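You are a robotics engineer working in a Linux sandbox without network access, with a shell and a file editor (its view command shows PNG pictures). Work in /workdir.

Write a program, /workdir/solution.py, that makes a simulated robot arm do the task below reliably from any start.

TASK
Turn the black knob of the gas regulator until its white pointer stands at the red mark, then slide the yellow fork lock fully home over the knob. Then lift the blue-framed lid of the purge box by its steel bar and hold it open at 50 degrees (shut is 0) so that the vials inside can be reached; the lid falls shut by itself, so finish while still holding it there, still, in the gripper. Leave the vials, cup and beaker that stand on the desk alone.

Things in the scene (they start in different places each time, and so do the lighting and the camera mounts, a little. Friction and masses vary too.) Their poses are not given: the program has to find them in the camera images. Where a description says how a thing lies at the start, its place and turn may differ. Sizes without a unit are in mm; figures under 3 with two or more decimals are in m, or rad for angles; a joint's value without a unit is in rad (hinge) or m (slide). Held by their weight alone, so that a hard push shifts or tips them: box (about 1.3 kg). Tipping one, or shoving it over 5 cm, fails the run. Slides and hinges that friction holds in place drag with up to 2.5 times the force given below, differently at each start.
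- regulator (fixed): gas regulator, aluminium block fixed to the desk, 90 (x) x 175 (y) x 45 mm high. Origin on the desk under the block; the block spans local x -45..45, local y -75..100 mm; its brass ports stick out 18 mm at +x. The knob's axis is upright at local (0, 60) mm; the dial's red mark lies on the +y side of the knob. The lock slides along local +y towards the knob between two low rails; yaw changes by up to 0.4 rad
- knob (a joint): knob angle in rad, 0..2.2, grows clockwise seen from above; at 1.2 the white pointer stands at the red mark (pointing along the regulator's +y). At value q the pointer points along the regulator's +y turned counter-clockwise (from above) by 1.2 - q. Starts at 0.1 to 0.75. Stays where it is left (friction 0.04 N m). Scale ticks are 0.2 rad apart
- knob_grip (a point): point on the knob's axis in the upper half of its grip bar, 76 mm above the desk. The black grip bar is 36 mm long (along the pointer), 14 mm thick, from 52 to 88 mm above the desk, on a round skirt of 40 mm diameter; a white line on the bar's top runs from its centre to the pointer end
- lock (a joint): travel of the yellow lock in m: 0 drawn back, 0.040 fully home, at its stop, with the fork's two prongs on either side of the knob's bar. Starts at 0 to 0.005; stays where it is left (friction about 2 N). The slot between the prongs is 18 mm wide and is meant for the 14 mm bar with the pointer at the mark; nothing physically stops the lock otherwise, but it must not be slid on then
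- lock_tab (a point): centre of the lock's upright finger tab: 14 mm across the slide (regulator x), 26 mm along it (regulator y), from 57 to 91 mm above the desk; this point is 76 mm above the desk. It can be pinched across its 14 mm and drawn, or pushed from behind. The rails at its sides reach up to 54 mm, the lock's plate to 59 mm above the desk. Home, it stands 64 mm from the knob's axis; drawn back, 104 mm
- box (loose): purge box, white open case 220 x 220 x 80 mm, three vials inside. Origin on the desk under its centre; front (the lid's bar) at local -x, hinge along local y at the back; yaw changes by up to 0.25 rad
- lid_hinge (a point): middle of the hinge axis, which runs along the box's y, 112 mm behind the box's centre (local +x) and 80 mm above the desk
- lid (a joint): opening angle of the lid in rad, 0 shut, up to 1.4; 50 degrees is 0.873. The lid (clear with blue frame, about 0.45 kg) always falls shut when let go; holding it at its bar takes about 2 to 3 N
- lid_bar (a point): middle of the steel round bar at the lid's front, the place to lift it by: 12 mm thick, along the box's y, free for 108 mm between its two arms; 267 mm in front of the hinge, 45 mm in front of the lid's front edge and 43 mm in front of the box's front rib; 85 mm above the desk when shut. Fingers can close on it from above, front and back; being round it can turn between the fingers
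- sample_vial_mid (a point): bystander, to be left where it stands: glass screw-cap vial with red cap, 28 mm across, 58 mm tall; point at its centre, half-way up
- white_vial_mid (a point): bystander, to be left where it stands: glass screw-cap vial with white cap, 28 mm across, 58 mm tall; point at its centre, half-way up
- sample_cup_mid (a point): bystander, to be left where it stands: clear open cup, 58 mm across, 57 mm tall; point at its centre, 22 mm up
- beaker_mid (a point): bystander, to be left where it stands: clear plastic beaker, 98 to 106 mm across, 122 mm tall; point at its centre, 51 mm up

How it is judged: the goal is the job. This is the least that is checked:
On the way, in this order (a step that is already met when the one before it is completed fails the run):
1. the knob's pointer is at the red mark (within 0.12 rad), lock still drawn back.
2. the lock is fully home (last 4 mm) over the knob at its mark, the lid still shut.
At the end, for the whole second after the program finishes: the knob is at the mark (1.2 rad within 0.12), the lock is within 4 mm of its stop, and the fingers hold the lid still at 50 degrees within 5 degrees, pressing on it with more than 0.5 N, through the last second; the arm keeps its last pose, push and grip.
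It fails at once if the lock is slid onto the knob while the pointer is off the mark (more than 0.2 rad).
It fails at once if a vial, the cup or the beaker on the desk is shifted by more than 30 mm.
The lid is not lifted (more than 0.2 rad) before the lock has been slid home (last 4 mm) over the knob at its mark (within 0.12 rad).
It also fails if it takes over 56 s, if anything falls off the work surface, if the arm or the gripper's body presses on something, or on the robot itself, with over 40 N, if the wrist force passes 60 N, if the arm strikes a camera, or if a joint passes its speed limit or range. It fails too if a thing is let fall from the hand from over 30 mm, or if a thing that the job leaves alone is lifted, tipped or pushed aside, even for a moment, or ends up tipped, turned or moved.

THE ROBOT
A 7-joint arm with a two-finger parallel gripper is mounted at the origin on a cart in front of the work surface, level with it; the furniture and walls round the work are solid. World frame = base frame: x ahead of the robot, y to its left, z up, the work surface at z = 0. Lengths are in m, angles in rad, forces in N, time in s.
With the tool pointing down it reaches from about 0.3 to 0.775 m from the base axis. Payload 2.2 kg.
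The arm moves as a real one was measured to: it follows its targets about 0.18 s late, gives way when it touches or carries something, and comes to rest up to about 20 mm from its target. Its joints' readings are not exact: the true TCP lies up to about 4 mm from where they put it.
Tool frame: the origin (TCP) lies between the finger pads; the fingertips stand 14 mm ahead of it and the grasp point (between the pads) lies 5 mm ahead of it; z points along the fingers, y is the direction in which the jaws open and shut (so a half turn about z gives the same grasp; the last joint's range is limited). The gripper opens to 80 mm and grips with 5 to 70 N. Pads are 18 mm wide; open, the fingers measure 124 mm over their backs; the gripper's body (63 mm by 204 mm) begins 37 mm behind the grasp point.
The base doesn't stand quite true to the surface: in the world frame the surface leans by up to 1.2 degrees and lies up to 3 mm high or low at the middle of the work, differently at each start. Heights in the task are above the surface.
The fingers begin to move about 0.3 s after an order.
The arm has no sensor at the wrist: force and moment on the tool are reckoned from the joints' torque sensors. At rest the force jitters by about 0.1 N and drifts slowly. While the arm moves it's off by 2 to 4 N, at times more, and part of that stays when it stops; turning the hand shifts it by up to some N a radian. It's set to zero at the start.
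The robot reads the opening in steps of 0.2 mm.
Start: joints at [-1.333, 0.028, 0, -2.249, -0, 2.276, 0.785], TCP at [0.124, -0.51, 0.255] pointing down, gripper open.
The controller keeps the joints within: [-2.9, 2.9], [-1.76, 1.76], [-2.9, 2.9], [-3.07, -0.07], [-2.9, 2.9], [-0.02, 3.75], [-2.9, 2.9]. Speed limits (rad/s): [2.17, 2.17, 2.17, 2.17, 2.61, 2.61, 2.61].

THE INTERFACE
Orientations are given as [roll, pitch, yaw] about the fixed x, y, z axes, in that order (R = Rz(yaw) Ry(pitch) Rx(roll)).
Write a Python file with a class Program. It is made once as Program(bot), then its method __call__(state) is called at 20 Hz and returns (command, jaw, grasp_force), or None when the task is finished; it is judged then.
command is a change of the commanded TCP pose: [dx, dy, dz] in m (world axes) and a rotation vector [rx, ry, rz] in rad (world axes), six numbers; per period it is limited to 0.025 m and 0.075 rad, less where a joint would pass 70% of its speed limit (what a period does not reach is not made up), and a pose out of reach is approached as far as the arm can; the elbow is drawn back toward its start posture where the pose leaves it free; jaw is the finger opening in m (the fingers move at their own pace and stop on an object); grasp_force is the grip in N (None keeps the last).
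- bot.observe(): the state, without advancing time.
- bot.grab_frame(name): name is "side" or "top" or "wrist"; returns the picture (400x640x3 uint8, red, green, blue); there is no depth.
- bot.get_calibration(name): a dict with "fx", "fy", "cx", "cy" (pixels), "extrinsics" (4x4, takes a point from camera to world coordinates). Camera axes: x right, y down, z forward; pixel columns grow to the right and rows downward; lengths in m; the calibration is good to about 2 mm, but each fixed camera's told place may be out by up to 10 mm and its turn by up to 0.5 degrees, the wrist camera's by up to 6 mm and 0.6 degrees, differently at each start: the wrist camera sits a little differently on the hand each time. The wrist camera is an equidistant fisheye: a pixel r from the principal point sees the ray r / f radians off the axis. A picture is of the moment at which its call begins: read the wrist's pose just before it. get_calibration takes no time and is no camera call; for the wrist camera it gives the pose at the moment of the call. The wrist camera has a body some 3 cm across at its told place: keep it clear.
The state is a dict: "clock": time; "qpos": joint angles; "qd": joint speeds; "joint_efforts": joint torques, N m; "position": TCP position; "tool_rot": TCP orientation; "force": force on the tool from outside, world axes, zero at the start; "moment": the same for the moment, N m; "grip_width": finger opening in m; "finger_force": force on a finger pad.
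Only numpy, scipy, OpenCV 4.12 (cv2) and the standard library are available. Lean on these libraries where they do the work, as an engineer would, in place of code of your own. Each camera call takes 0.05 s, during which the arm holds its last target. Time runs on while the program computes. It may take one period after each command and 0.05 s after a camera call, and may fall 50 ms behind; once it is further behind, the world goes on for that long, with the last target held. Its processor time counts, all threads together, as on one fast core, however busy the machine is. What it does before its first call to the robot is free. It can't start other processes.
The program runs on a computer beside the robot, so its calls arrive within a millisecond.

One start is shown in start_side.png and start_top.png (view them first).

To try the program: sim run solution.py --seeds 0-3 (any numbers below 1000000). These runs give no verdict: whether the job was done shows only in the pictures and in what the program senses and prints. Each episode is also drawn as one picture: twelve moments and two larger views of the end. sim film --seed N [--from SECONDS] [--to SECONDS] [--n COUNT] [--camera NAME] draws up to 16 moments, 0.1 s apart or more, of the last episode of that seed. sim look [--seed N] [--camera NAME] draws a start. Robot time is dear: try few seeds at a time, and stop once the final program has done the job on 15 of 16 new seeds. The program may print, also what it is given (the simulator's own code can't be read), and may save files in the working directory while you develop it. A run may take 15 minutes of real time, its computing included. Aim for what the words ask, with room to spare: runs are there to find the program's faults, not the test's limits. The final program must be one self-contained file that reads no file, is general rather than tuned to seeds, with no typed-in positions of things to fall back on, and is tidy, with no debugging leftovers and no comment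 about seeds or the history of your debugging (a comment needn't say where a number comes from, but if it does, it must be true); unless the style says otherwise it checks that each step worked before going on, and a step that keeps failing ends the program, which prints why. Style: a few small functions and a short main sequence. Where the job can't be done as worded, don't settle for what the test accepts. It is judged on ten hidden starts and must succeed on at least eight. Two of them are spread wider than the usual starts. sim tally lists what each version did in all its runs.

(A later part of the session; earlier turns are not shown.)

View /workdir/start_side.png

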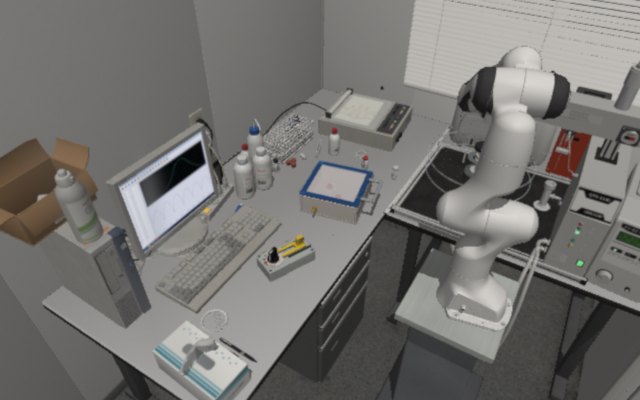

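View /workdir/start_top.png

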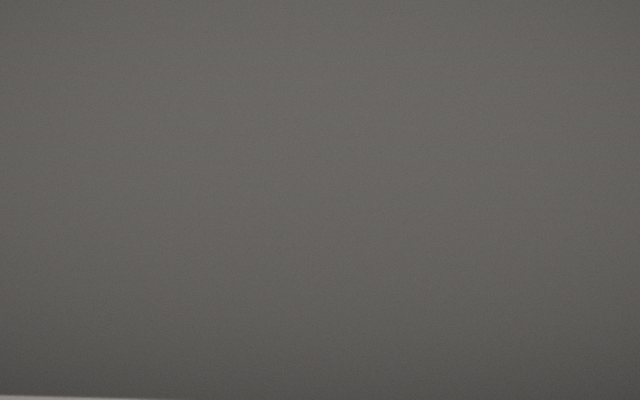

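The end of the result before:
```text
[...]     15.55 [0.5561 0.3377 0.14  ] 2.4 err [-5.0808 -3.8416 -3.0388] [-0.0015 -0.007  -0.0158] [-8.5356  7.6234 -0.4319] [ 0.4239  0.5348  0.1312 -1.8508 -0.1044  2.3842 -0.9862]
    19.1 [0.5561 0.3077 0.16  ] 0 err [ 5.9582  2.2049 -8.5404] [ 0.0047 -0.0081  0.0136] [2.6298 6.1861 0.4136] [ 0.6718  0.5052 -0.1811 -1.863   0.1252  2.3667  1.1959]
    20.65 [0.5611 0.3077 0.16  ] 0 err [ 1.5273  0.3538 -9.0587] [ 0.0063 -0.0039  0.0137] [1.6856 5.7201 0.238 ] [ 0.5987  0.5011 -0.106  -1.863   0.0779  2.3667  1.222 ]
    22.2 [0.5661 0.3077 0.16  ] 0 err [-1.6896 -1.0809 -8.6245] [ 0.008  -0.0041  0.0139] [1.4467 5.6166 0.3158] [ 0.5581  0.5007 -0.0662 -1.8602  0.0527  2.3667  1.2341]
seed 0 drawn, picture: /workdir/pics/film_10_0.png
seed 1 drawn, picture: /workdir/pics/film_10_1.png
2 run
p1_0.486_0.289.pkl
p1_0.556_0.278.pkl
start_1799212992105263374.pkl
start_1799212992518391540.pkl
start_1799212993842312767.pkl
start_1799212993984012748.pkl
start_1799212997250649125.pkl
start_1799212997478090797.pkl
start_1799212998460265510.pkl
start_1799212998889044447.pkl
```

```bash
cd /workdir; cat > v1.py <<'E'
import pickle,sys,cv2,numpy as np
fr,log=pickle.load(open(sys.argv[1],'rb'))
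ims=[f[1][:,:,::-1] for f in fr[2:11]]
cv2.imwrite('v.png',np.vstack([np.hstack(ims[i:i+3]) for i in (0,3,6)]))
E
python3 v1.py d/p1_0.486_0.289.pkl
```

View /workdir/v.png

View /workdir/pics/film_10_0.png

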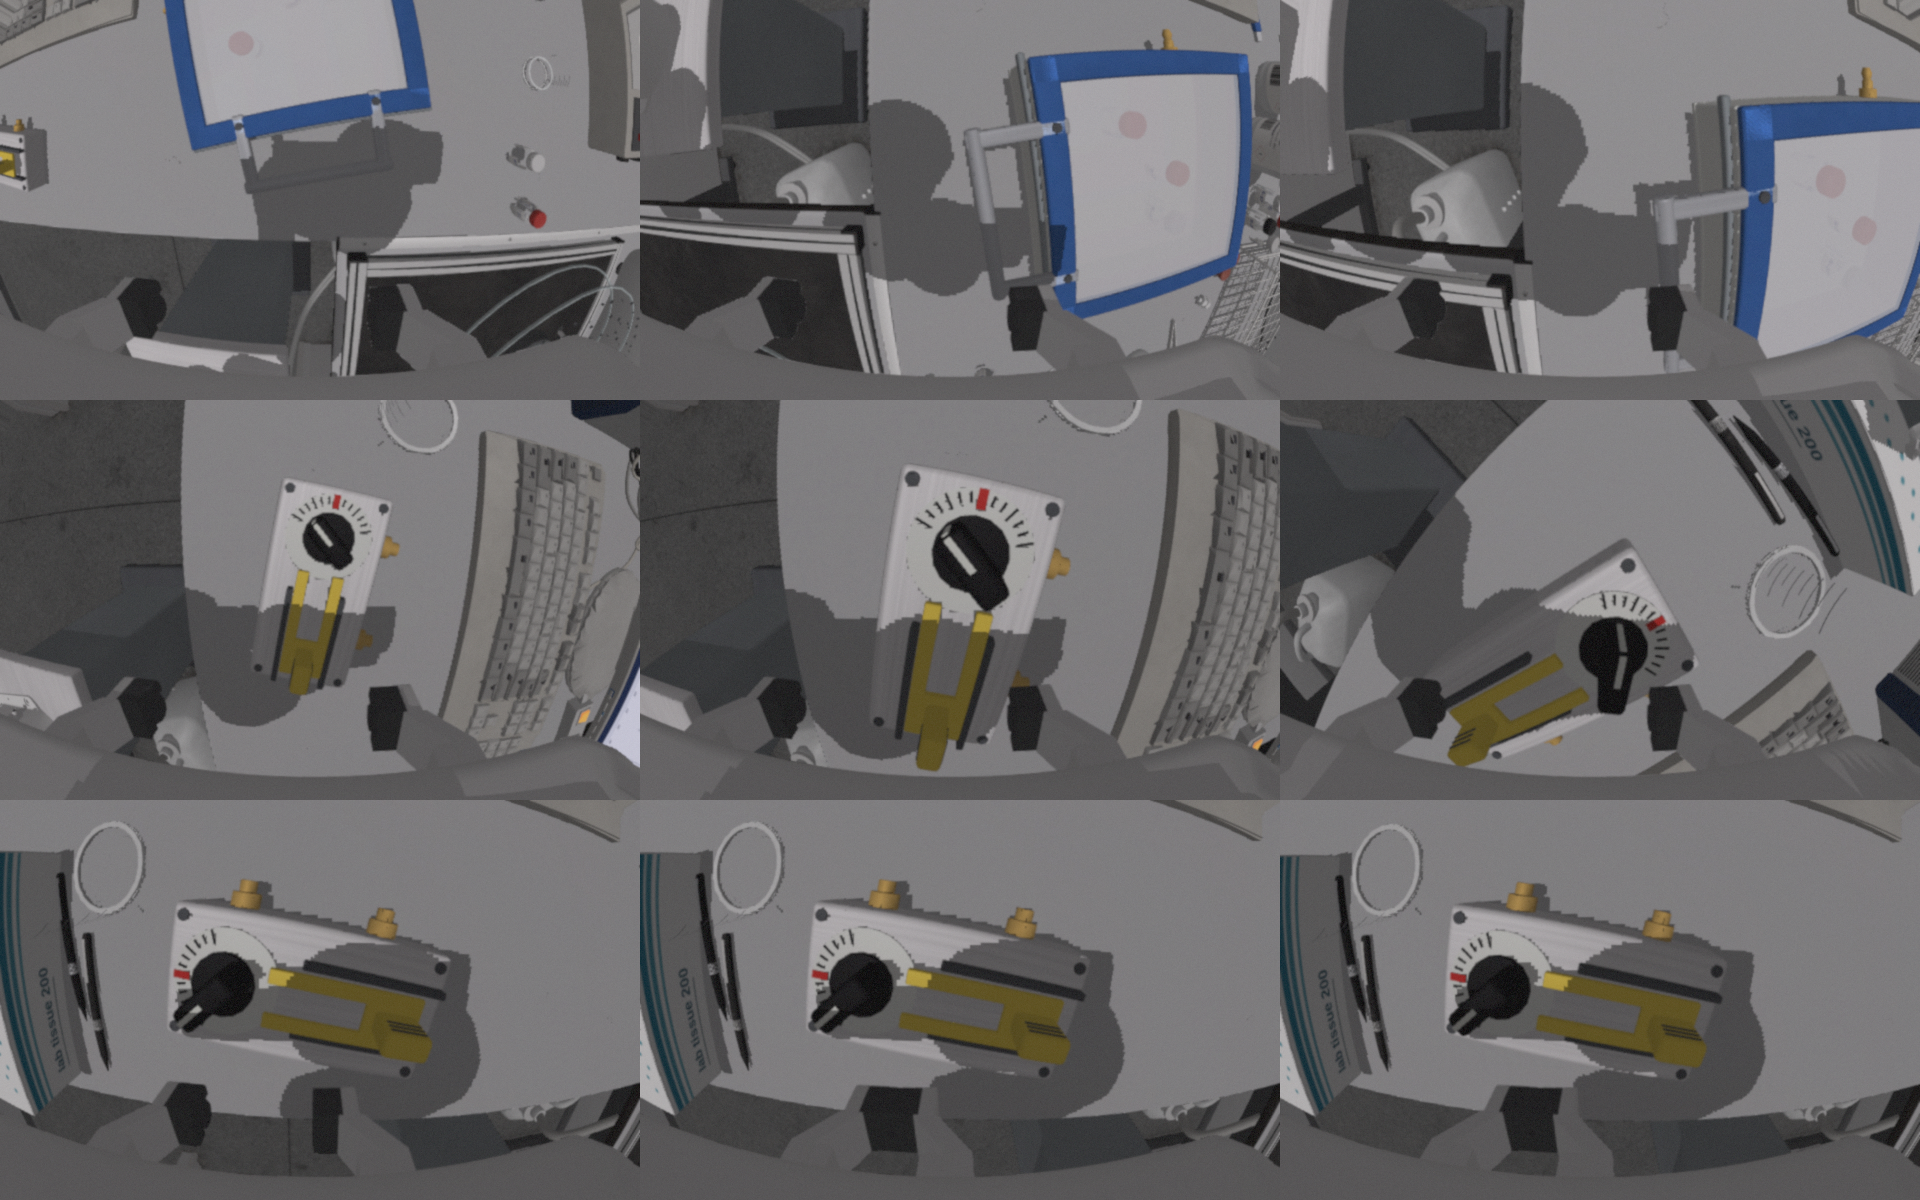

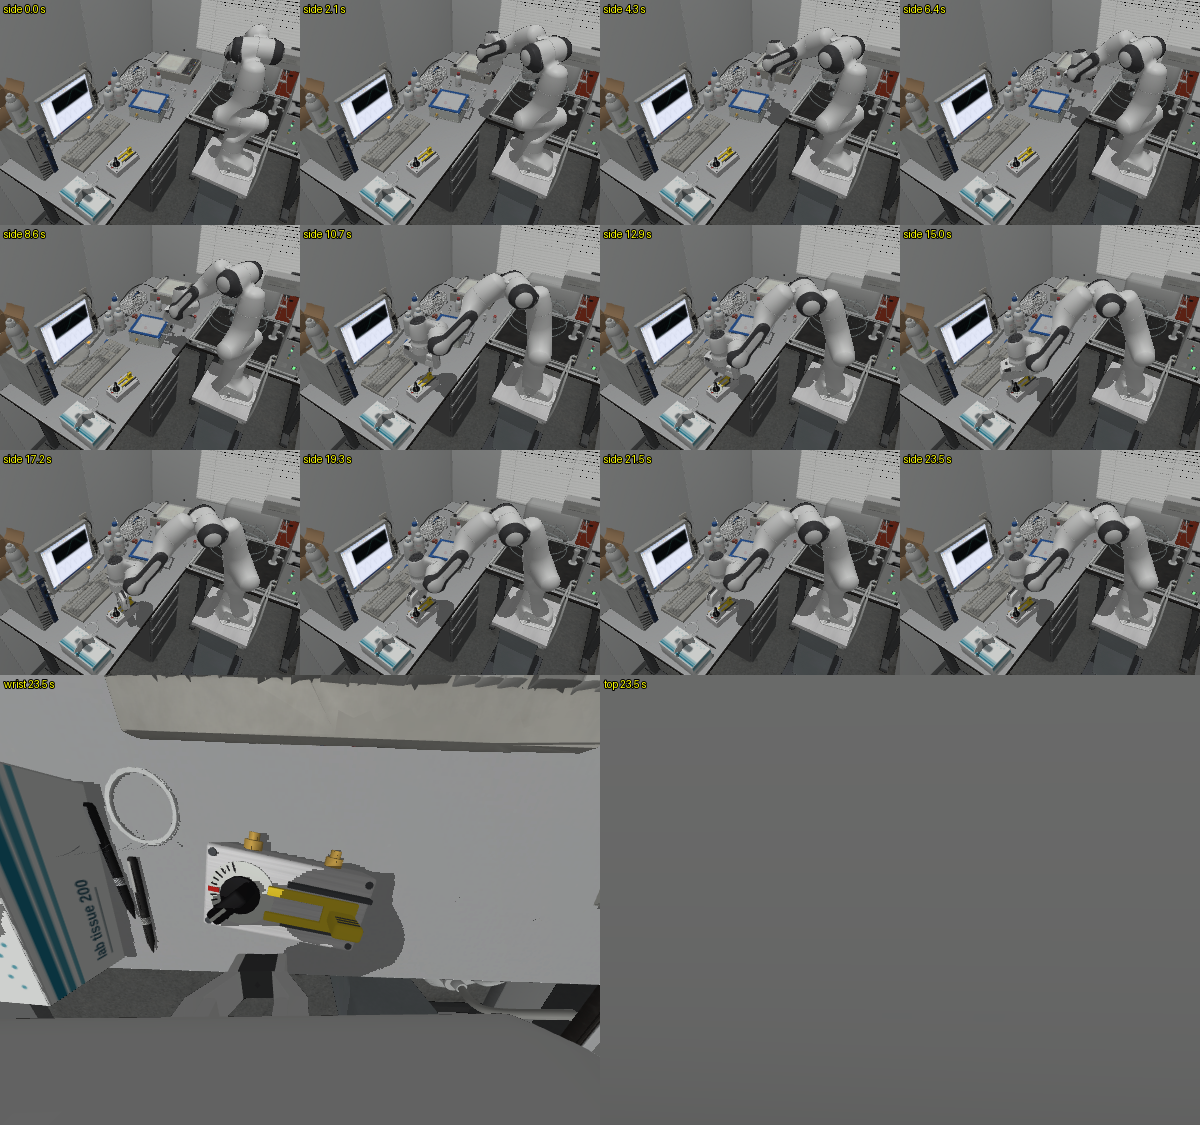

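```bash
cd /workdir; cat > v2.py <<'E'
import pickle,sys,cv2,numpy as np,glob
rows=[]
for f in sorted(glob.glob('d/p1*')):
    fr,log=pickle.load(open(f,'rb'))
    for k in (1,5):
        im=fr[k][1][265:375,90:450,::-1]
        im=(255*(im/255.)**.6).astype('uint8')
        rows.append(cv2.resize(im,None,fx=4,fy=4,interpolation=cv2.INTER_CUBIC))
cv2.imwrite('v.png',np.vstack(rows))
rows=[]
for f in sorted(glob.glob('d/p1*')):
    fr,log=pickle.load(open(f,'rb'))
    im=fr[6][1][30:390,190:470,::-1]
    im=(255*(im/255.)**.7).astype('uint8')
    rows.append(cv2.resize(im,None,fx=3,fy=3,interpolation=cv2.INTER_CUBIC))
cv2.imwrite('v2.png',np.hstack(rows))
for st,q,y in log[150:280:2]: print('%.2f'%st['clock'],np.round(q*1e3,1),np.round((st['position']-q)*1e3,1),np.round(st['force'],1))
E
python3 v2.py
```

View /workdir/v.png

View /workdir/v2.png

```text
7.70 [ 410. -170.  160.] [-1.6 -0.5 -0.3] [-5.8  9.2  1.9]
7.80 [ 410. -170.  160.] [-1.6 -0.5 -0.3] [-5.8  9.3  2.1]
7.90 [ 410. -170.  160.] [-1.7 -0.6 -0.3] [-5.8  9.3  2. ]
8.00 [ 410. -170.  160.] [-1.7 -0.6 -0.3] [-5.7  9.2  2.1]
8.10 [ 410. -170.  160.] [-1.7 -0.6 -0.3] [-5.8  9.2  2.1]
8.20 [ 410. -170.  160.] [-1.7 -0.6 -0.3] [-5.7  9.3  2.1]
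8.30 [ 410. -170.  160.] [-1.7 -0.6 -0.3] [-5.8  9.2  2.2]
8.40 [ 410.3 -169.1  160.1] [-1.9 -1.5 -0.4] [-5.7  9.2  2.1]
8.55 [ 412.3 -162.3  161. ] [-4.  -8.3 -1.2] [-5.8  9.2  2.2]
8.65 [ 416.3 -149.5  162.6] [ -7.6 -20.4  -2.8] [-6.2  8.5  1.9]
8.75 [ 421.9 -131.2  164.9] [-11.7 -34.9  -5.1] [-6.6  8.2  1.2]
8.85 [ 428.9 -108.3  167.7] [-15.1 -48.7  -8. ] [-6.9  8.   1.7]
8.95 [437.1 -81.5 171.1] [-17.6 -59.5 -11.4] [-6.8  8.1 -0. ]
9.05 [446.3 -51.4 174.9] [-19.8 -67.1 -14.9] [-4.6  8.3 -0.2]
9.15 [456.2 -18.8 179. ] [-22.2 -72.5 -17.7] [-4.8  6.5  1.1]
9.25 [466.7  15.5 183.3] [-23.8 -76.4 -18.9] [-5.2  9.  -0. ]
9.35 [477.6  51.  187.8] [-25.7 -79.2 -18.4] [-5.6  9.9  0.2]
9.45 [488.5  86.8 192.2] [-28.4 -80.7 -15.8] [-4.6  7.8 -0.4]
9.55 [499.4 122.2 196.7] [-31.  -80.9 -12. ] [-4.9  9.8  0.5]
9.65 [509.9 156.6 201. ] [-32.9 -79.8  -8.8] [-4.7  9.1  1.6]
9.75 [519.8 189.2 205.1] [-33.7 -77.5  -7. ] [-6.3 10.   1.9]
9.85 [529.  219.2 208.9] [-33.5 -73.6  -6.2] [-6.7  8.5 -0.2]
9.95 [537.3 246.1 212.3] [-32.2 -68.   -5.8] [-6.   8.2 -1.2]
10.05 [544.3 269.  215.1] [-30.  -60.7  -5.6] [-4.1  8.8  0.5]
10.15 [549.8 287.2 217.4] [-27.  -51.4  -5.1] [-3.7  8.8  1.3]
10.25 [553.8 300.1 219. ] [-23.5 -39.8  -4.5] [-4.7  8.8 -1. ]
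10.35 [555.8 306.9 219.9] [-19.4 -26.3  -3.7] [-4.9  8.7  0.5]
10.45 [556.1 307.7 220. ] [-14.4 -12.3  -2.9] [-4.3  9.8  1.5]
10.55 [556.1 307.7 220. ] [-10.3  -3.5  -2.9] [-4.7 10.8  0.7]
10.65 [556.1 307.7 220. ] [-7.4 -0.7 -3.6] [-4.6 10.4  0.4]
10.75 [556.1 307.7 220. ] [-5.4 -1.3 -4.1] [-4.6 10.1  0.3]
10.85 [556.1 307.7 220. ] [-4.2 -2.5 -4.3] [-4.2 10.9  0.6]
10.95 [556.1 307.7 220. ] [-3.5 -3.2 -4.3] [-4.1 11.   0.3]
11.05 [556.1 307.7 220. ] [-3.2 -3.3 -4.5] [-3.9 11.3  0.2]
11.15 [556.1 307.7 220. ] [-3.  -3.3 -4.7] [-4.  11.1 -0. ]
11.25 [556.1 307.7 220. ] [-2.9 -3.4 -4.8] [-4.2 10.9  0.1]
11.35 [556.1 307.7 220. ] [-2.6 -3.5 -5. ] [-4.  10.8  0.1]
11.45 [556.1 307.7 219.4] [-2.5 -3.6 -4.6] [-3.9 10.7  0.3]
11.60 [556.1 307.7 215.1] [-2.4 -3.6 -0.4] [-3.8 10.7  0.3]
11.70 [556.1 307.7 207.5] [-2.4 -3.6  6.9] [-3.8 10.5  0.4]
11.80 [556.1 307.7 197.5] [-2.5 -3.8 15.8] [-3.9 10.2  0.6]
11.90 [556.1 307.7 186. ] [-3.2 -4.3 23.1] [-3.2  9.4  1.2]
12.00 [556.1 307.7 174. ] [-3.5 -4.4 27.5] [-3.4  9.   1.3]
12.10 [556.1 307.7 162.5] [-2.7 -3.9 28.5] [-3.9  8.6  2. ]
12.20 [556.1 307.7 152.5] [-1.8 -3.3 26. ] [-4.   9.6  1.1]
12.30 [556.1 307.7 144.9] [-1.1 -2.9 20.7] [-4.7  9.8  2.9]
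12.40 [556.1 307.7 140.6] [-0.7 -2.7 13.3] [-4.9  9.3  1.6]
12.50 [556.1 307.7 140. ] [-0.5 -2.6  4.6] [-5.4 10.2  2.9]
12.60 [556.1 307.7 140. ] [-0.5 -2.6 -1.4] [-5.5 10.7  3.1]
12.70 [556.1 307.7 140. ] [-0.6 -2.6 -3.6] [-5.7 11.2  3.5]
12.80 [556.1 307.7 140. ] [-0.6 -2.4 -3.7] [-6.  11.1  3.6]
12.90 [556.1 307.7 140. ] [-0.6 -2.2 -3.8] [-5.6 11.1  3.7]
13.00 [556.1 307.7 140. ] [-0.7 -2.1 -3.9] [-5.6 10.7  3.6]
13.10 [556.1 307.7 140. ] [-0.7 -2.1 -4. ] [-5.7 10.8  3.6]
13.20 [556.1 307.7 140. ] [-0.7 -2.1 -4.1] [-5.9 10.7  3.7]
13.30 [556.1 307.7 140. ] [-0.7 -2.1 -4.2] [-5.7 10.9  3.8]
13.40 [556.1 307.7 140. ] [-0.7 -2.  -4.2] [-5.6 10.7  3.9]
13.50 [556.1 308.  140. ] [-0.7 -2.2 -4.3] [-5.5 10.9  4. ]
13.65 [556.1 309.6 140. ] [-0.8 -3.7 -4.4] [-5.3 10.8  3.8]
13.75 [556.1 312.4 140. ] [-0.9 -6.3 -4.4] [-5.3 11.   3.4]
13.85 [556.1 316.2 140. ] [-1.3 -9.4 -4.4] [-4.9 11.1  2.1]
13.95 [556.1 320.5 140. ] [ -2.  -12.5  -4.4] [-5.6 10.1  0.6]
14.05 [556.1 325.  140. ] [ -3.5 -14.2  -4.2] [-5.   9.   1.1]
14.15 [556.1 329.3 140. ] [ -5.6 -13.6  -3.6] [-5.5  8.6  0.2]
14.25 [556.1 333.1 140. ] [ -7.3 -11.9  -2.3] [-5.6  8.1  0.7]
```

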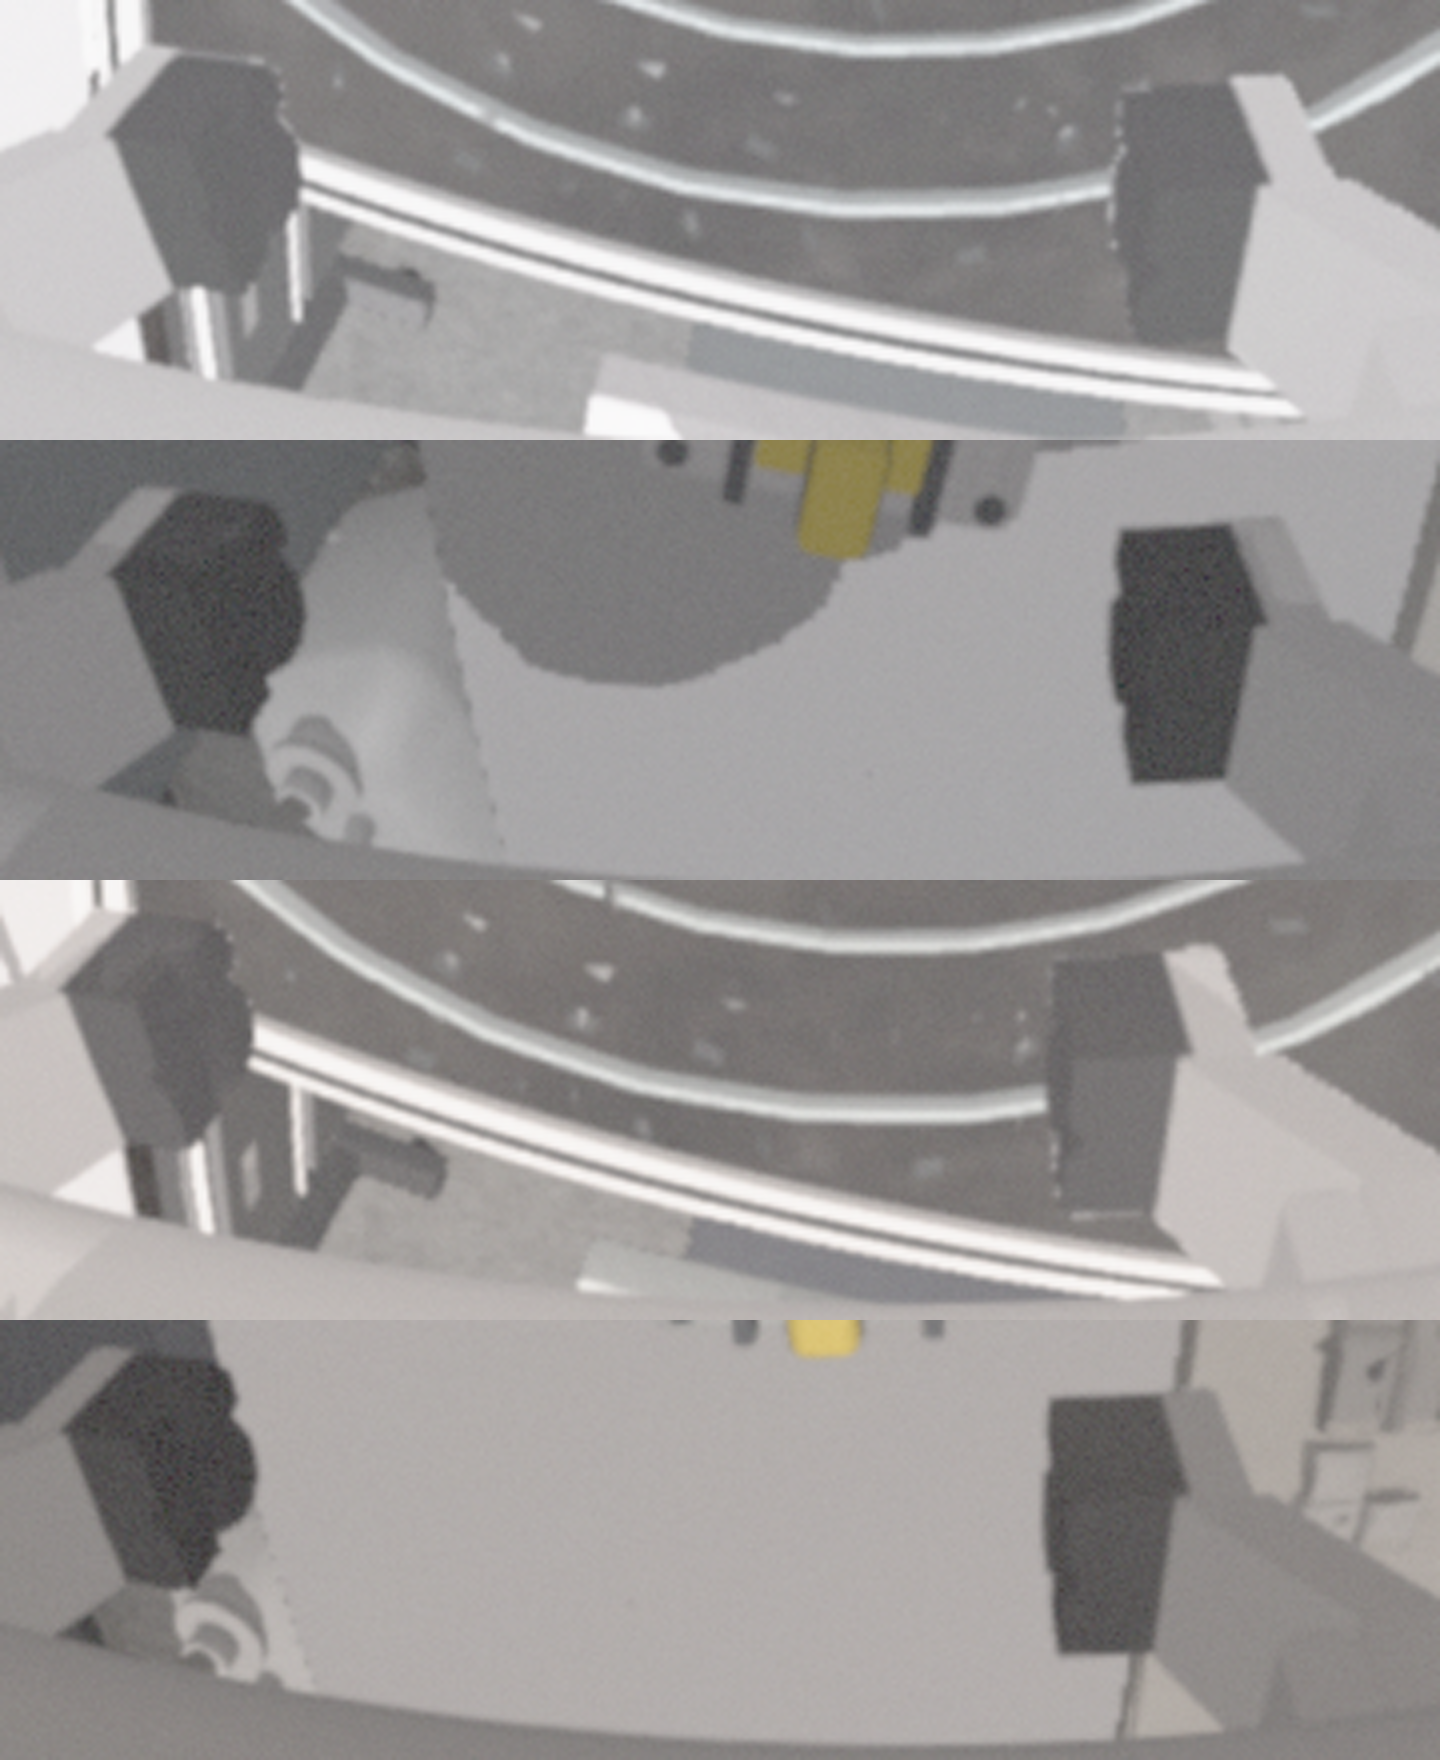

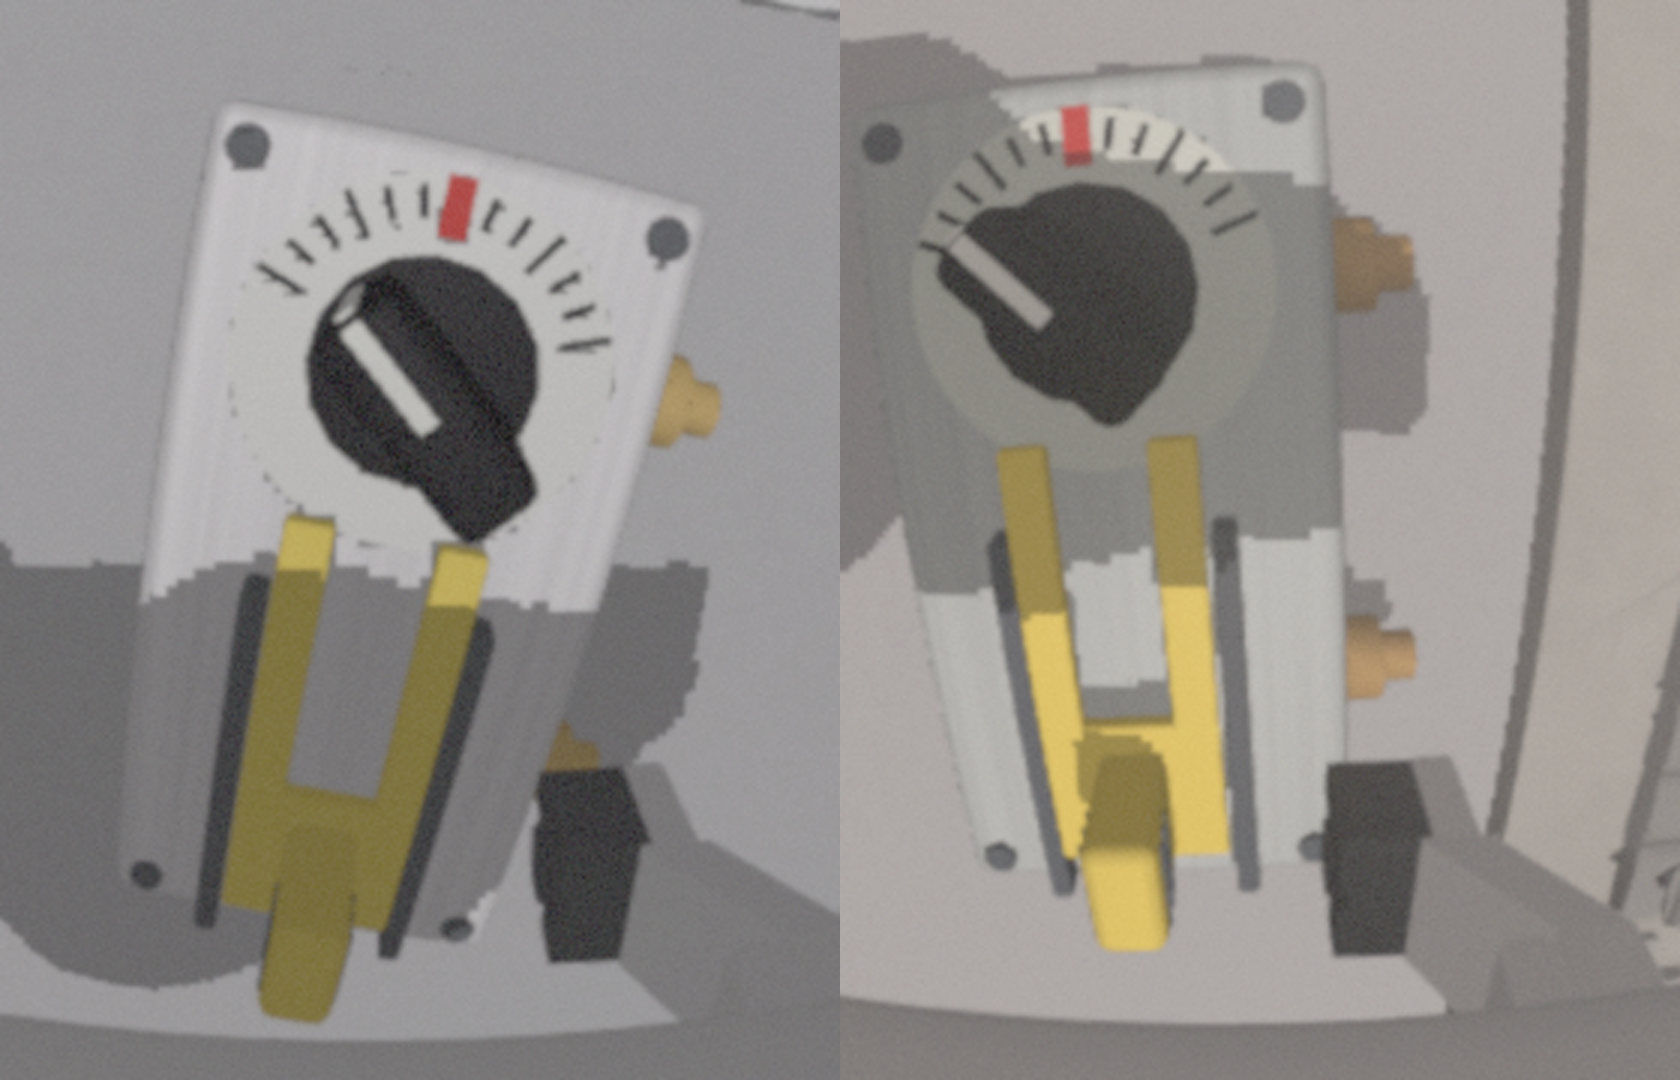

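```bash
cd /workdir; cat > probe2.py <<'E'
import numpy as np, cv2, pickle, time,os
from collections import deque
from scipy.spatial.transform import Rotation as Ro
np.set_printoptions(precision=3,suppress=True,linewidth=200)
def down(y): return Ro.from_euler('xyz',[np.pi,0,y])
class Program:
    def __init__(s,bot):
        s.bot=bot; s.g=s.main(); s.log=[]; s.fr=[]; s.jaw=.08
    def __call__(s,st):
        s.st=st
        return next(s.g,None)
    def err(s,p,R): return np.r_[p-s.st['position'],(R*Ro.from_euler('xyz',s.st['tool_rot']).inv()).as_rotvec()]
    def step(s,p,R):
        s.h.append((p,R)); s.p,s.R=p,R
        if np.linalg.norm(p-s.h[0][0])<.03 and (R*s.h[0][1].inv()).magnitude()<.15:
            s.b+=.12*s.err(*s.h[0])
        cp=p+s.b[:3]; cR=Ro.from_rotvec(s.b[3:])*R
        c=np.r_[cp-s.cp,(cR*s.cR.inv()).as_rotvec()]; s.cp,s.cR=cp,cR
        s.log.append((s.st,p,R.as_rotvec(),s.b.copy()))
        return c,s.jaw,20
    def move(s,p,R,T,hold=1.5):
        p0=s.p.copy(); R0=s.R; p=np.array(p); n=int(T*20); rv=(R*R0.inv()).as_rotvec()
        for i in range(1,n+1):
            u=min(i/n,1); u=u*u*(3-2*u)
            yield s.step(p0+(p-p0)*u,Ro.from_rotvec(rv*u)*R0)
        o=[]
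        for i in range(int(hold*20)):
            yield s.step(p,R)
            e=s.err(p,R)
            if i%4==3:o.append('%.1f/%.0f'%(np.linalg.norm(e[:3])*1e3,np.linalg.norm(e[3:])*1e3))
        print(round(s.st['clock'],2),p,o,s.b*1e3)
    def snap(s,n='wrist',tag=''):
        st=s.bot.observe(); c=s.bot.get_calibration(n); s.fr.append((tag,s.bot.grab_frame(n),c,st))
    def aim(s,c,yaw,tx,ty,d,T=1.4):
        R=Ro.from_rotvec([tx,ty,0])*down(yaw)
        yield from s.move(c-R.apply([.03,.02,d]),R,T)
    def main(s):
        s.p=s.cp=s.st['position'].copy(); s.R=s.cR=Ro.from_euler('xyz',s.st['tool_rot']); s.b=np.zeros(6); s.h=deque([(s.p,s.R)],5)
        s.snap('side','side'); s.snap(tag='start')
        im,c=s.fr[0][1:3]
        hsv=cv2.cvtColor(im,cv2.COLOR_RGB2HSV)
        def w(uv,z):
            E=c['extrinsics'];r=E[:3,:3]@[(uv[0]-c['cx'])/c['fx'],(uv[1]-c['cy'])/c['fy'],1]
            return E[:3,3]+r*(z-E[2,3])/r[2]
        n,l,st,ce=cv2.connectedComponentsWithStats(cv2.inRange(hsv,(20,130,90),(35,255,255)))
        R=w(ce[1+st[1:,4].argmax()],.06)+[0,.02,0]
        n,l,st,ce=cv2.connectedComponentsWithStats(cv2.dilate(cv2.inRange(hsv,(100,120,50),(120,255,255)),np.ones((5,5),'uint8')))
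        k=st[1+st[1:,4].argmax()]; B=w(k[:2]+k[2:4]/2,.08)-[.04,0,0]
        yield from s.move([.3,-.42,.32],down(-.8),1.,0)
        for a in [(0,0,0,.2),(1.57,0,0,.2,1.8),(1.57,0,-.35,.18),(1.2,.3,0,.18)]:
            yield from s.aim(B,*a); s.snap(tag='box')
        for a in [(1.57,0,0,.14,2.2),(1.57,0,-.4,.16),(1.57,0,.3,.16,1.8),(1.57,.4,0,.16),(1.57,-.4,0,.16,1.8),(2.7,0,0,.18,1.6),(.3,0,0,.18,2.8),(.3,.3,-.3,.18)]:
            yield from s.aim(R,*a); s.snap(tag='reg')
        for j in (.06,.04,.02):
            s.jaw=j
            yield from s.move(s.p,s.R,.1,.8); s.snap(tag='jaw')
        pickle.dump((s.fr,s.log),open('d/p2_%.3f_%.3f.pkl'%tuple(R[:2]),'wb'))
E
sim run probe2.py --seeds 2-4; ls d
```

```text
seed 2: ran (44.25 s)
  peaks (forces smoothed over 0.04 s; joint_speed as a share of its limit): {'wrist_N': 1.44, 'joint_speed': 0.57}
  printed:
    1.1 [ 0.3  -0.42  0.32] [] [ 0.269  0.336  1.183  1.977 -0.175  5.13 ]
    4.0 [ 0.474 -0.29   0.28 ] ['5.8/18', '3.1/18', '2.4/14', '2.7/13', '2.7/13', '2.8/13', '2.8/13'] [  2.669  -2.653   4.559 -16.546   1.089   0.856]
    7.35 [ 0.484 -0.34   0.28 ] ['2.2/8', '0.8/18', '2.4/17', '2.7/16', '2.1/18', '1.8/19', '1.9/19'] [ 2.158 -1.777  5.206 -5.021 12.776 -6.774]
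    10.3 [ 0.423 -0.34   0.242] ['7.4/4', '7.3/5', '7.2/5', '6.4/7', '5.1/11', '4.7/15', '3.0/13'] [ 7.1   -3.925  2.307 -4.966 -3.843  0.122]
    13.25 [ 0.474 -0.383  0.246] ['10.5/17', '10.8/18', '10.4/16', '9.0/10', '4.7/11', '2.8/15', '3.0/12'] [ -5.922   2.899   5.529 -20.436   2.638  -1.56 ]
    17.0 [0.475 0.23  0.2  ] ['9.4/11', '1.8/4', '4.7/7', '4.7/4', '4.8/5', '5.1/8', '5.0/11'] [ 1.308  1.661  8.175 -4.497 -2.944 -5.79 ]
    19.95 [0.415 0.23  0.2  ] ['6.7/7', '6.7/8', '6.7/8', '6.3/8', '5.6/13', '4.5/13', '1.8/10'] [ 7.279  5.124  0.521 -5.159 -4.695  1.394]
    23.3 [0.523 0.23  0.219] ['9.4/14', '9.4/14', '9.3/14', '8.2/11', '4.2/11', '2.6/14', '2.9/10'] [-5.732 -0.352  6.064 15.679 -7.335  8.962]
    26.25 [0.475 0.17  0.196] ['8.8/5', '8.6/7', '8.5/7', '7.0/11', '5.8/16', '3.8/17', '0.8/13'] [7.129 4.559 1.142 0.613 3.533 0.048]
    29.6 [0.475 0.295 0.219] ['6.9/12', '7.0/15', '7.2/18', '6.9/18', '6.3/18', '3.8/19', '2.6/19'] [-5.642 -1.772  6.401  7.638 -5.581 -2.931]
    32.75 [0.514 0.229 0.24 ] ['2.6/10', '1.4/20', '1.7/21', '1.2/20', '0.4/18', '0.5/17', '0.6/15'] [ -2.552   0.391   6.017  13.592 -15.313 -16.2  ]
    37.1 [0.461 0.27  0.24 ] ['0.8/20', '0.6/23', '0.3/20', '0.3/17', '0.4/16', '0.4/16', '0.3/15'] [-5.144 -1.71   6.945 -8.5   -2.688 18.189]
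    40.05 [0.409 0.219 0.217] ['8.0/7', '7.9/7', '7.8/7', '6.3/11', '5.5/16', '4.3/16', '1.6/11'] [ 6.143  5.517  0.934  0.111 11.561 10.681]
    41.0 [0.409 0.219 0.217] ['1.2/3', '1.3/5', '1.4/7', '1.4/8'] [ 4.831  3.966  2.335 -0.82  15.929  2.177]
    41.95 [0.409 0.219 0.217] ['1.2/8', '1.3/5', '1.4/2', '1.4/2'] [ 2.989  3.176  4.111  3.3   17.799 -8.374]
    42.9 [0.409 0.219 0.217] ['1.4/2', '1.4/2', '1.4/2', '1.4/2'] [ 0.606  3.269  5.872  6.269 16.12  -6.578]
seed 3: ran (44.25 s)
  peaks (forces smoothed over 0.04 s; joint_speed as a share of its limit): {'wrist_N': 1.47, 'joint_speed': 0.54}
  printed:
    1.1 [ 0.3  -0.42  0.32] [] [ 0.269  0.336  1.183  1.979 -0.175  5.128]
    4.0 [ 0.513 -0.186  0.28 ] ['8.0/14', '1.9/14', '2.5/11', '2.6/11', '2.6/12', '2.7/12', '2.8/11'] [  3.765  -2.344   4.21  -14.846  -1.929   4.262]
    7.35 [ 0.523 -0.236  0.28 ] ['1.4/11', '1.1/19', '2.3/17', '2.3/17', '1.7/18', '1.5/19', '1.6/18'] [ 2.724 -1.582  4.898 -9.207 14.618 -7.695]
    10.3 [ 0.463 -0.236  0.242] ['8.6/4', '7.6/8', '7.6/9', '6.6/11', '5.6/15', '4.1/16', '1.2/13'] [ 7.723 -2.542  1.871  2.107 -0.504 -3.389]
    13.25 [ 0.514 -0.279  0.246] ['10.4/18', '10.2/18', '9.7/15', '8.7/9', '5.1/9', '2.4/13', '3.0/12'] [ -6.267   2.134   5.759 -21.087   3.034  -6.979]
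    17.0 [0.535 0.253 0.2  ] ['7.2/7', '2.8/4', '5.2/10', '4.9/12', '4.8/15', '4.9/15', '4.6/15'] [-0.899  0.671  8.678 -1.213 10.773  6.962]
    19.95 [0.475 0.253 0.2  ] ['6.9/7', '6.6/8', '6.6/8', '6.5/8', '5.6/11', '4.9/16', '2.8/15'] [ 7.25   4.586  1.371 -6.311 -0.064  5.826]
    23.3 [0.584 0.253 0.219] ['10.0/12', '10.2/13', '10.0/12', '8.2/10', '3.8/13', '2.7/12', '2.3/7'] [-5.17  -1.831  6.03  19.601 -3.974  6.495]
    26.25 [0.535 0.193 0.196] ['10.1/4', '9.3/7', '9.1/8', '7.4/12', '5.9/17', '2.9/17', '1.1/15'] [ 6.679  4.399  1.753 -1.342  7.753  1.568]
    29.6 [0.535 0.318 0.219] ['7.0/12', '7.2/17', '7.7/20', '7.2/21', '6.2/21', '3.4/21', '1.8/15'] [-6.05  -1.372  6.205 11.287 -0.329 -3.143]
    32.75 [0.574 0.252 0.24 ] ['2.5/11', '1.4/20', '1.4/20', '1.3/20', '1.3/20', '0.6/19', '0.8/16'] [ -2.672   0.012   6.37   12.376 -13.845 -17.33 ]
    37.1 [0.521 0.293 0.24 ] ['0.4/18', '0.2/21', '0.3/20', '1.3/19', '1.5/19', '1.4/19', '1.4/16'] [-4.398 -1.508  7.244 12.779  7.188 13.662]
    40.05 [0.47  0.242 0.217] ['9.1/4', '8.2/7', '8.1/9', '7.0/11', '6.0/16', '4.4/18', '1.6/12'] [ 6.     6.839  1.238  2.432  9.874 -7.369]
    41.0 [0.47  0.242 0.217] ['1.8/5', '1.7/5', '1.5/2', '1.5/2'] [ 4.678  4.381  2.953  3.408 19.09  -6.953]
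    41.95 [0.47  0.242 0.217] ['1.5/1', '1.5/1', '1.5/1', '1.5/1'] [ 2.916  3.609  5.516  4.866 17.659 -4.648]
    42.9 [0.47  0.242 0.217] ['1.5/1', '1.5/1', '1.5/1', '1.5/1'] [ 1.174  2.809  8.095  6.547 16.135 -3.054]
seed 4: ran (44.25 s)
  peaks (forces smoothed over 0.04 s; joint_speed as a share of its limit): {'wrist_N': 1.43, 'joint_speed': 0.6}
  printed:
    1.1 [ 0.3  -0.42  0.32] [] [ 0.268  0.335  1.184  1.977 -0.175  5.128]
    4.0 [ 0.508 -0.143  0.28 ] ['8.6/13', '1.9/14', '2.7/12', '2.8/13', '2.7/15', '2.7/15', '2.7/14'] [  4.083  -2.032   4.2   -16.275  -2.245  -0.07 ]
    7.35 [ 0.518 -0.193  0.28 ] ['0.5/13', '1.3/19', '1.5/19', '1.2/18', '1.4/17', '1.6/17', '1.6/17'] [ 2.895 -1.422  4.955 -9.539 14.748 -5.279]
    10.3 [ 0.458 -0.193  0.242] ['8.2/6', '7.9/7', '7.9/8', '6.5/11', '5.5/16', '3.7/15', '0.9/11'] [ 7.57  -2.292  1.664  0.036  2.191  6.01 ]
    13.25 [ 0.509 -0.236  0.246] ['10.6/19', '10.0/19', '9.4/16', '8.6/11', '5.3/10', '2.3/12', '3.1/14'] [ -4.844   3.831   6.189  -2.454 -10.274 -11.538]
    17.0 [0.433 0.184 0.2  ] ['9.4/8', '4.7/4', '1.9/3', '2.4/5', '2.4/5', '2.5/5', '2.4/4'] [  5.112   2.316   2.845 -17.346  -2.304  -8.047]
    19.95 [0.372 0.184 0.2  ] ['8.2/10', '8.3/13', '8.3/13', '7.2/16', '4.9/15', '1.8/9', '1.3/6'] [ 7.264  4.799 -0.071 -5.954 -0.528 -8.083]
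    23.3 [0.481 0.184 0.219] ['9.0/15', '9.0/15', '8.9/15', '8.1/11', '4.4/10', '2.4/12', '3.4/11'] [-5.539 -0.818  6.138 19.444 -7.493  8.646]
    26.25 [0.433 0.124 0.196] ['8.7/7', '7.9/8', '7.3/10', '6.5/13', '5.3/17', '4.0/18', '1.5/15'] [  7.847   4.926   1.07    3.015   2.85  -11.532]
    29.6 [0.433 0.248 0.219] ['7.2/12', '6.5/14', '6.4/16', '6.3/17', '6.0/15', '3.9/15', '2.2/16'] [ -4.402  -2.453   6.676   0.006 -13.98    3.164]
    32.75 [0.472 0.183 0.24 ] ['3.1/10', '2.8/19', '2.3/18', '1.8/18', '1.6/18', '1.6/18', '1.5/15'] [  2.102   3.375   8.654  14.57  -16.095 -17.363]
    37.1 [0.419 0.224 0.24 ] ['1.2/17', '1.2/20', '1.4/20', '1.3/20', '1.1/18', '1.9/15', '1.8/12'] [-2.658  0.68   5.301 16.896 -6.27  11.626]
    40.05 [0.367 0.173 0.217] ['8.2/8', '8.0/10', '7.9/11', '6.3/15', '5.2/18', '3.2/15', '1.2/9'] [ 6.595  5.41   0.725  0.499 10.353  8.137]
    41.0 [0.367 0.173 0.217] ['1.7/3', '1.6/2', '1.6/2', '1.5/4'] [ 3.9    5.88   2.82   1.783 14.932  5.234]
    41.95 [0.367 0.173 0.217] ['1.6/5', '1.6/6', '1.6/6', '1.6/5'] [ 2.729  3.973  5.368  5.236 14.411 -5.491]
    42.9 [0.367 0.173 0.217] ['1.4/4', '1.4/2', '1.4/2', '1.4/2'] [ 1.034  3.336  7.785  9.699 13.367 -9.392]
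seed 2 drawn, picture: /workdir/pics/film_13_2.png
seed 3 drawn, picture: /workdir/pics/film_13_3.png
seed 4 drawn, picture: /workdir/pics/film_13_4.png
3 run
p1_0.486_0.289.pkl
p1_0.556_0.278.pkl
p2_0.453_0.214.pkl
p2_0.495_0.260.pkl
p2_0.555_0.283.pkl
start_1799212992105263374.pkl
start_1799212992518391540.pkl
start_1799212993842312767.pkl
start_1799212993984012748.pkl
start_1799212997250649125.pkl
start_1799212997478090797.pkl
start_1799212998460265510.pkl
start_1799212998889044447.pkl
```

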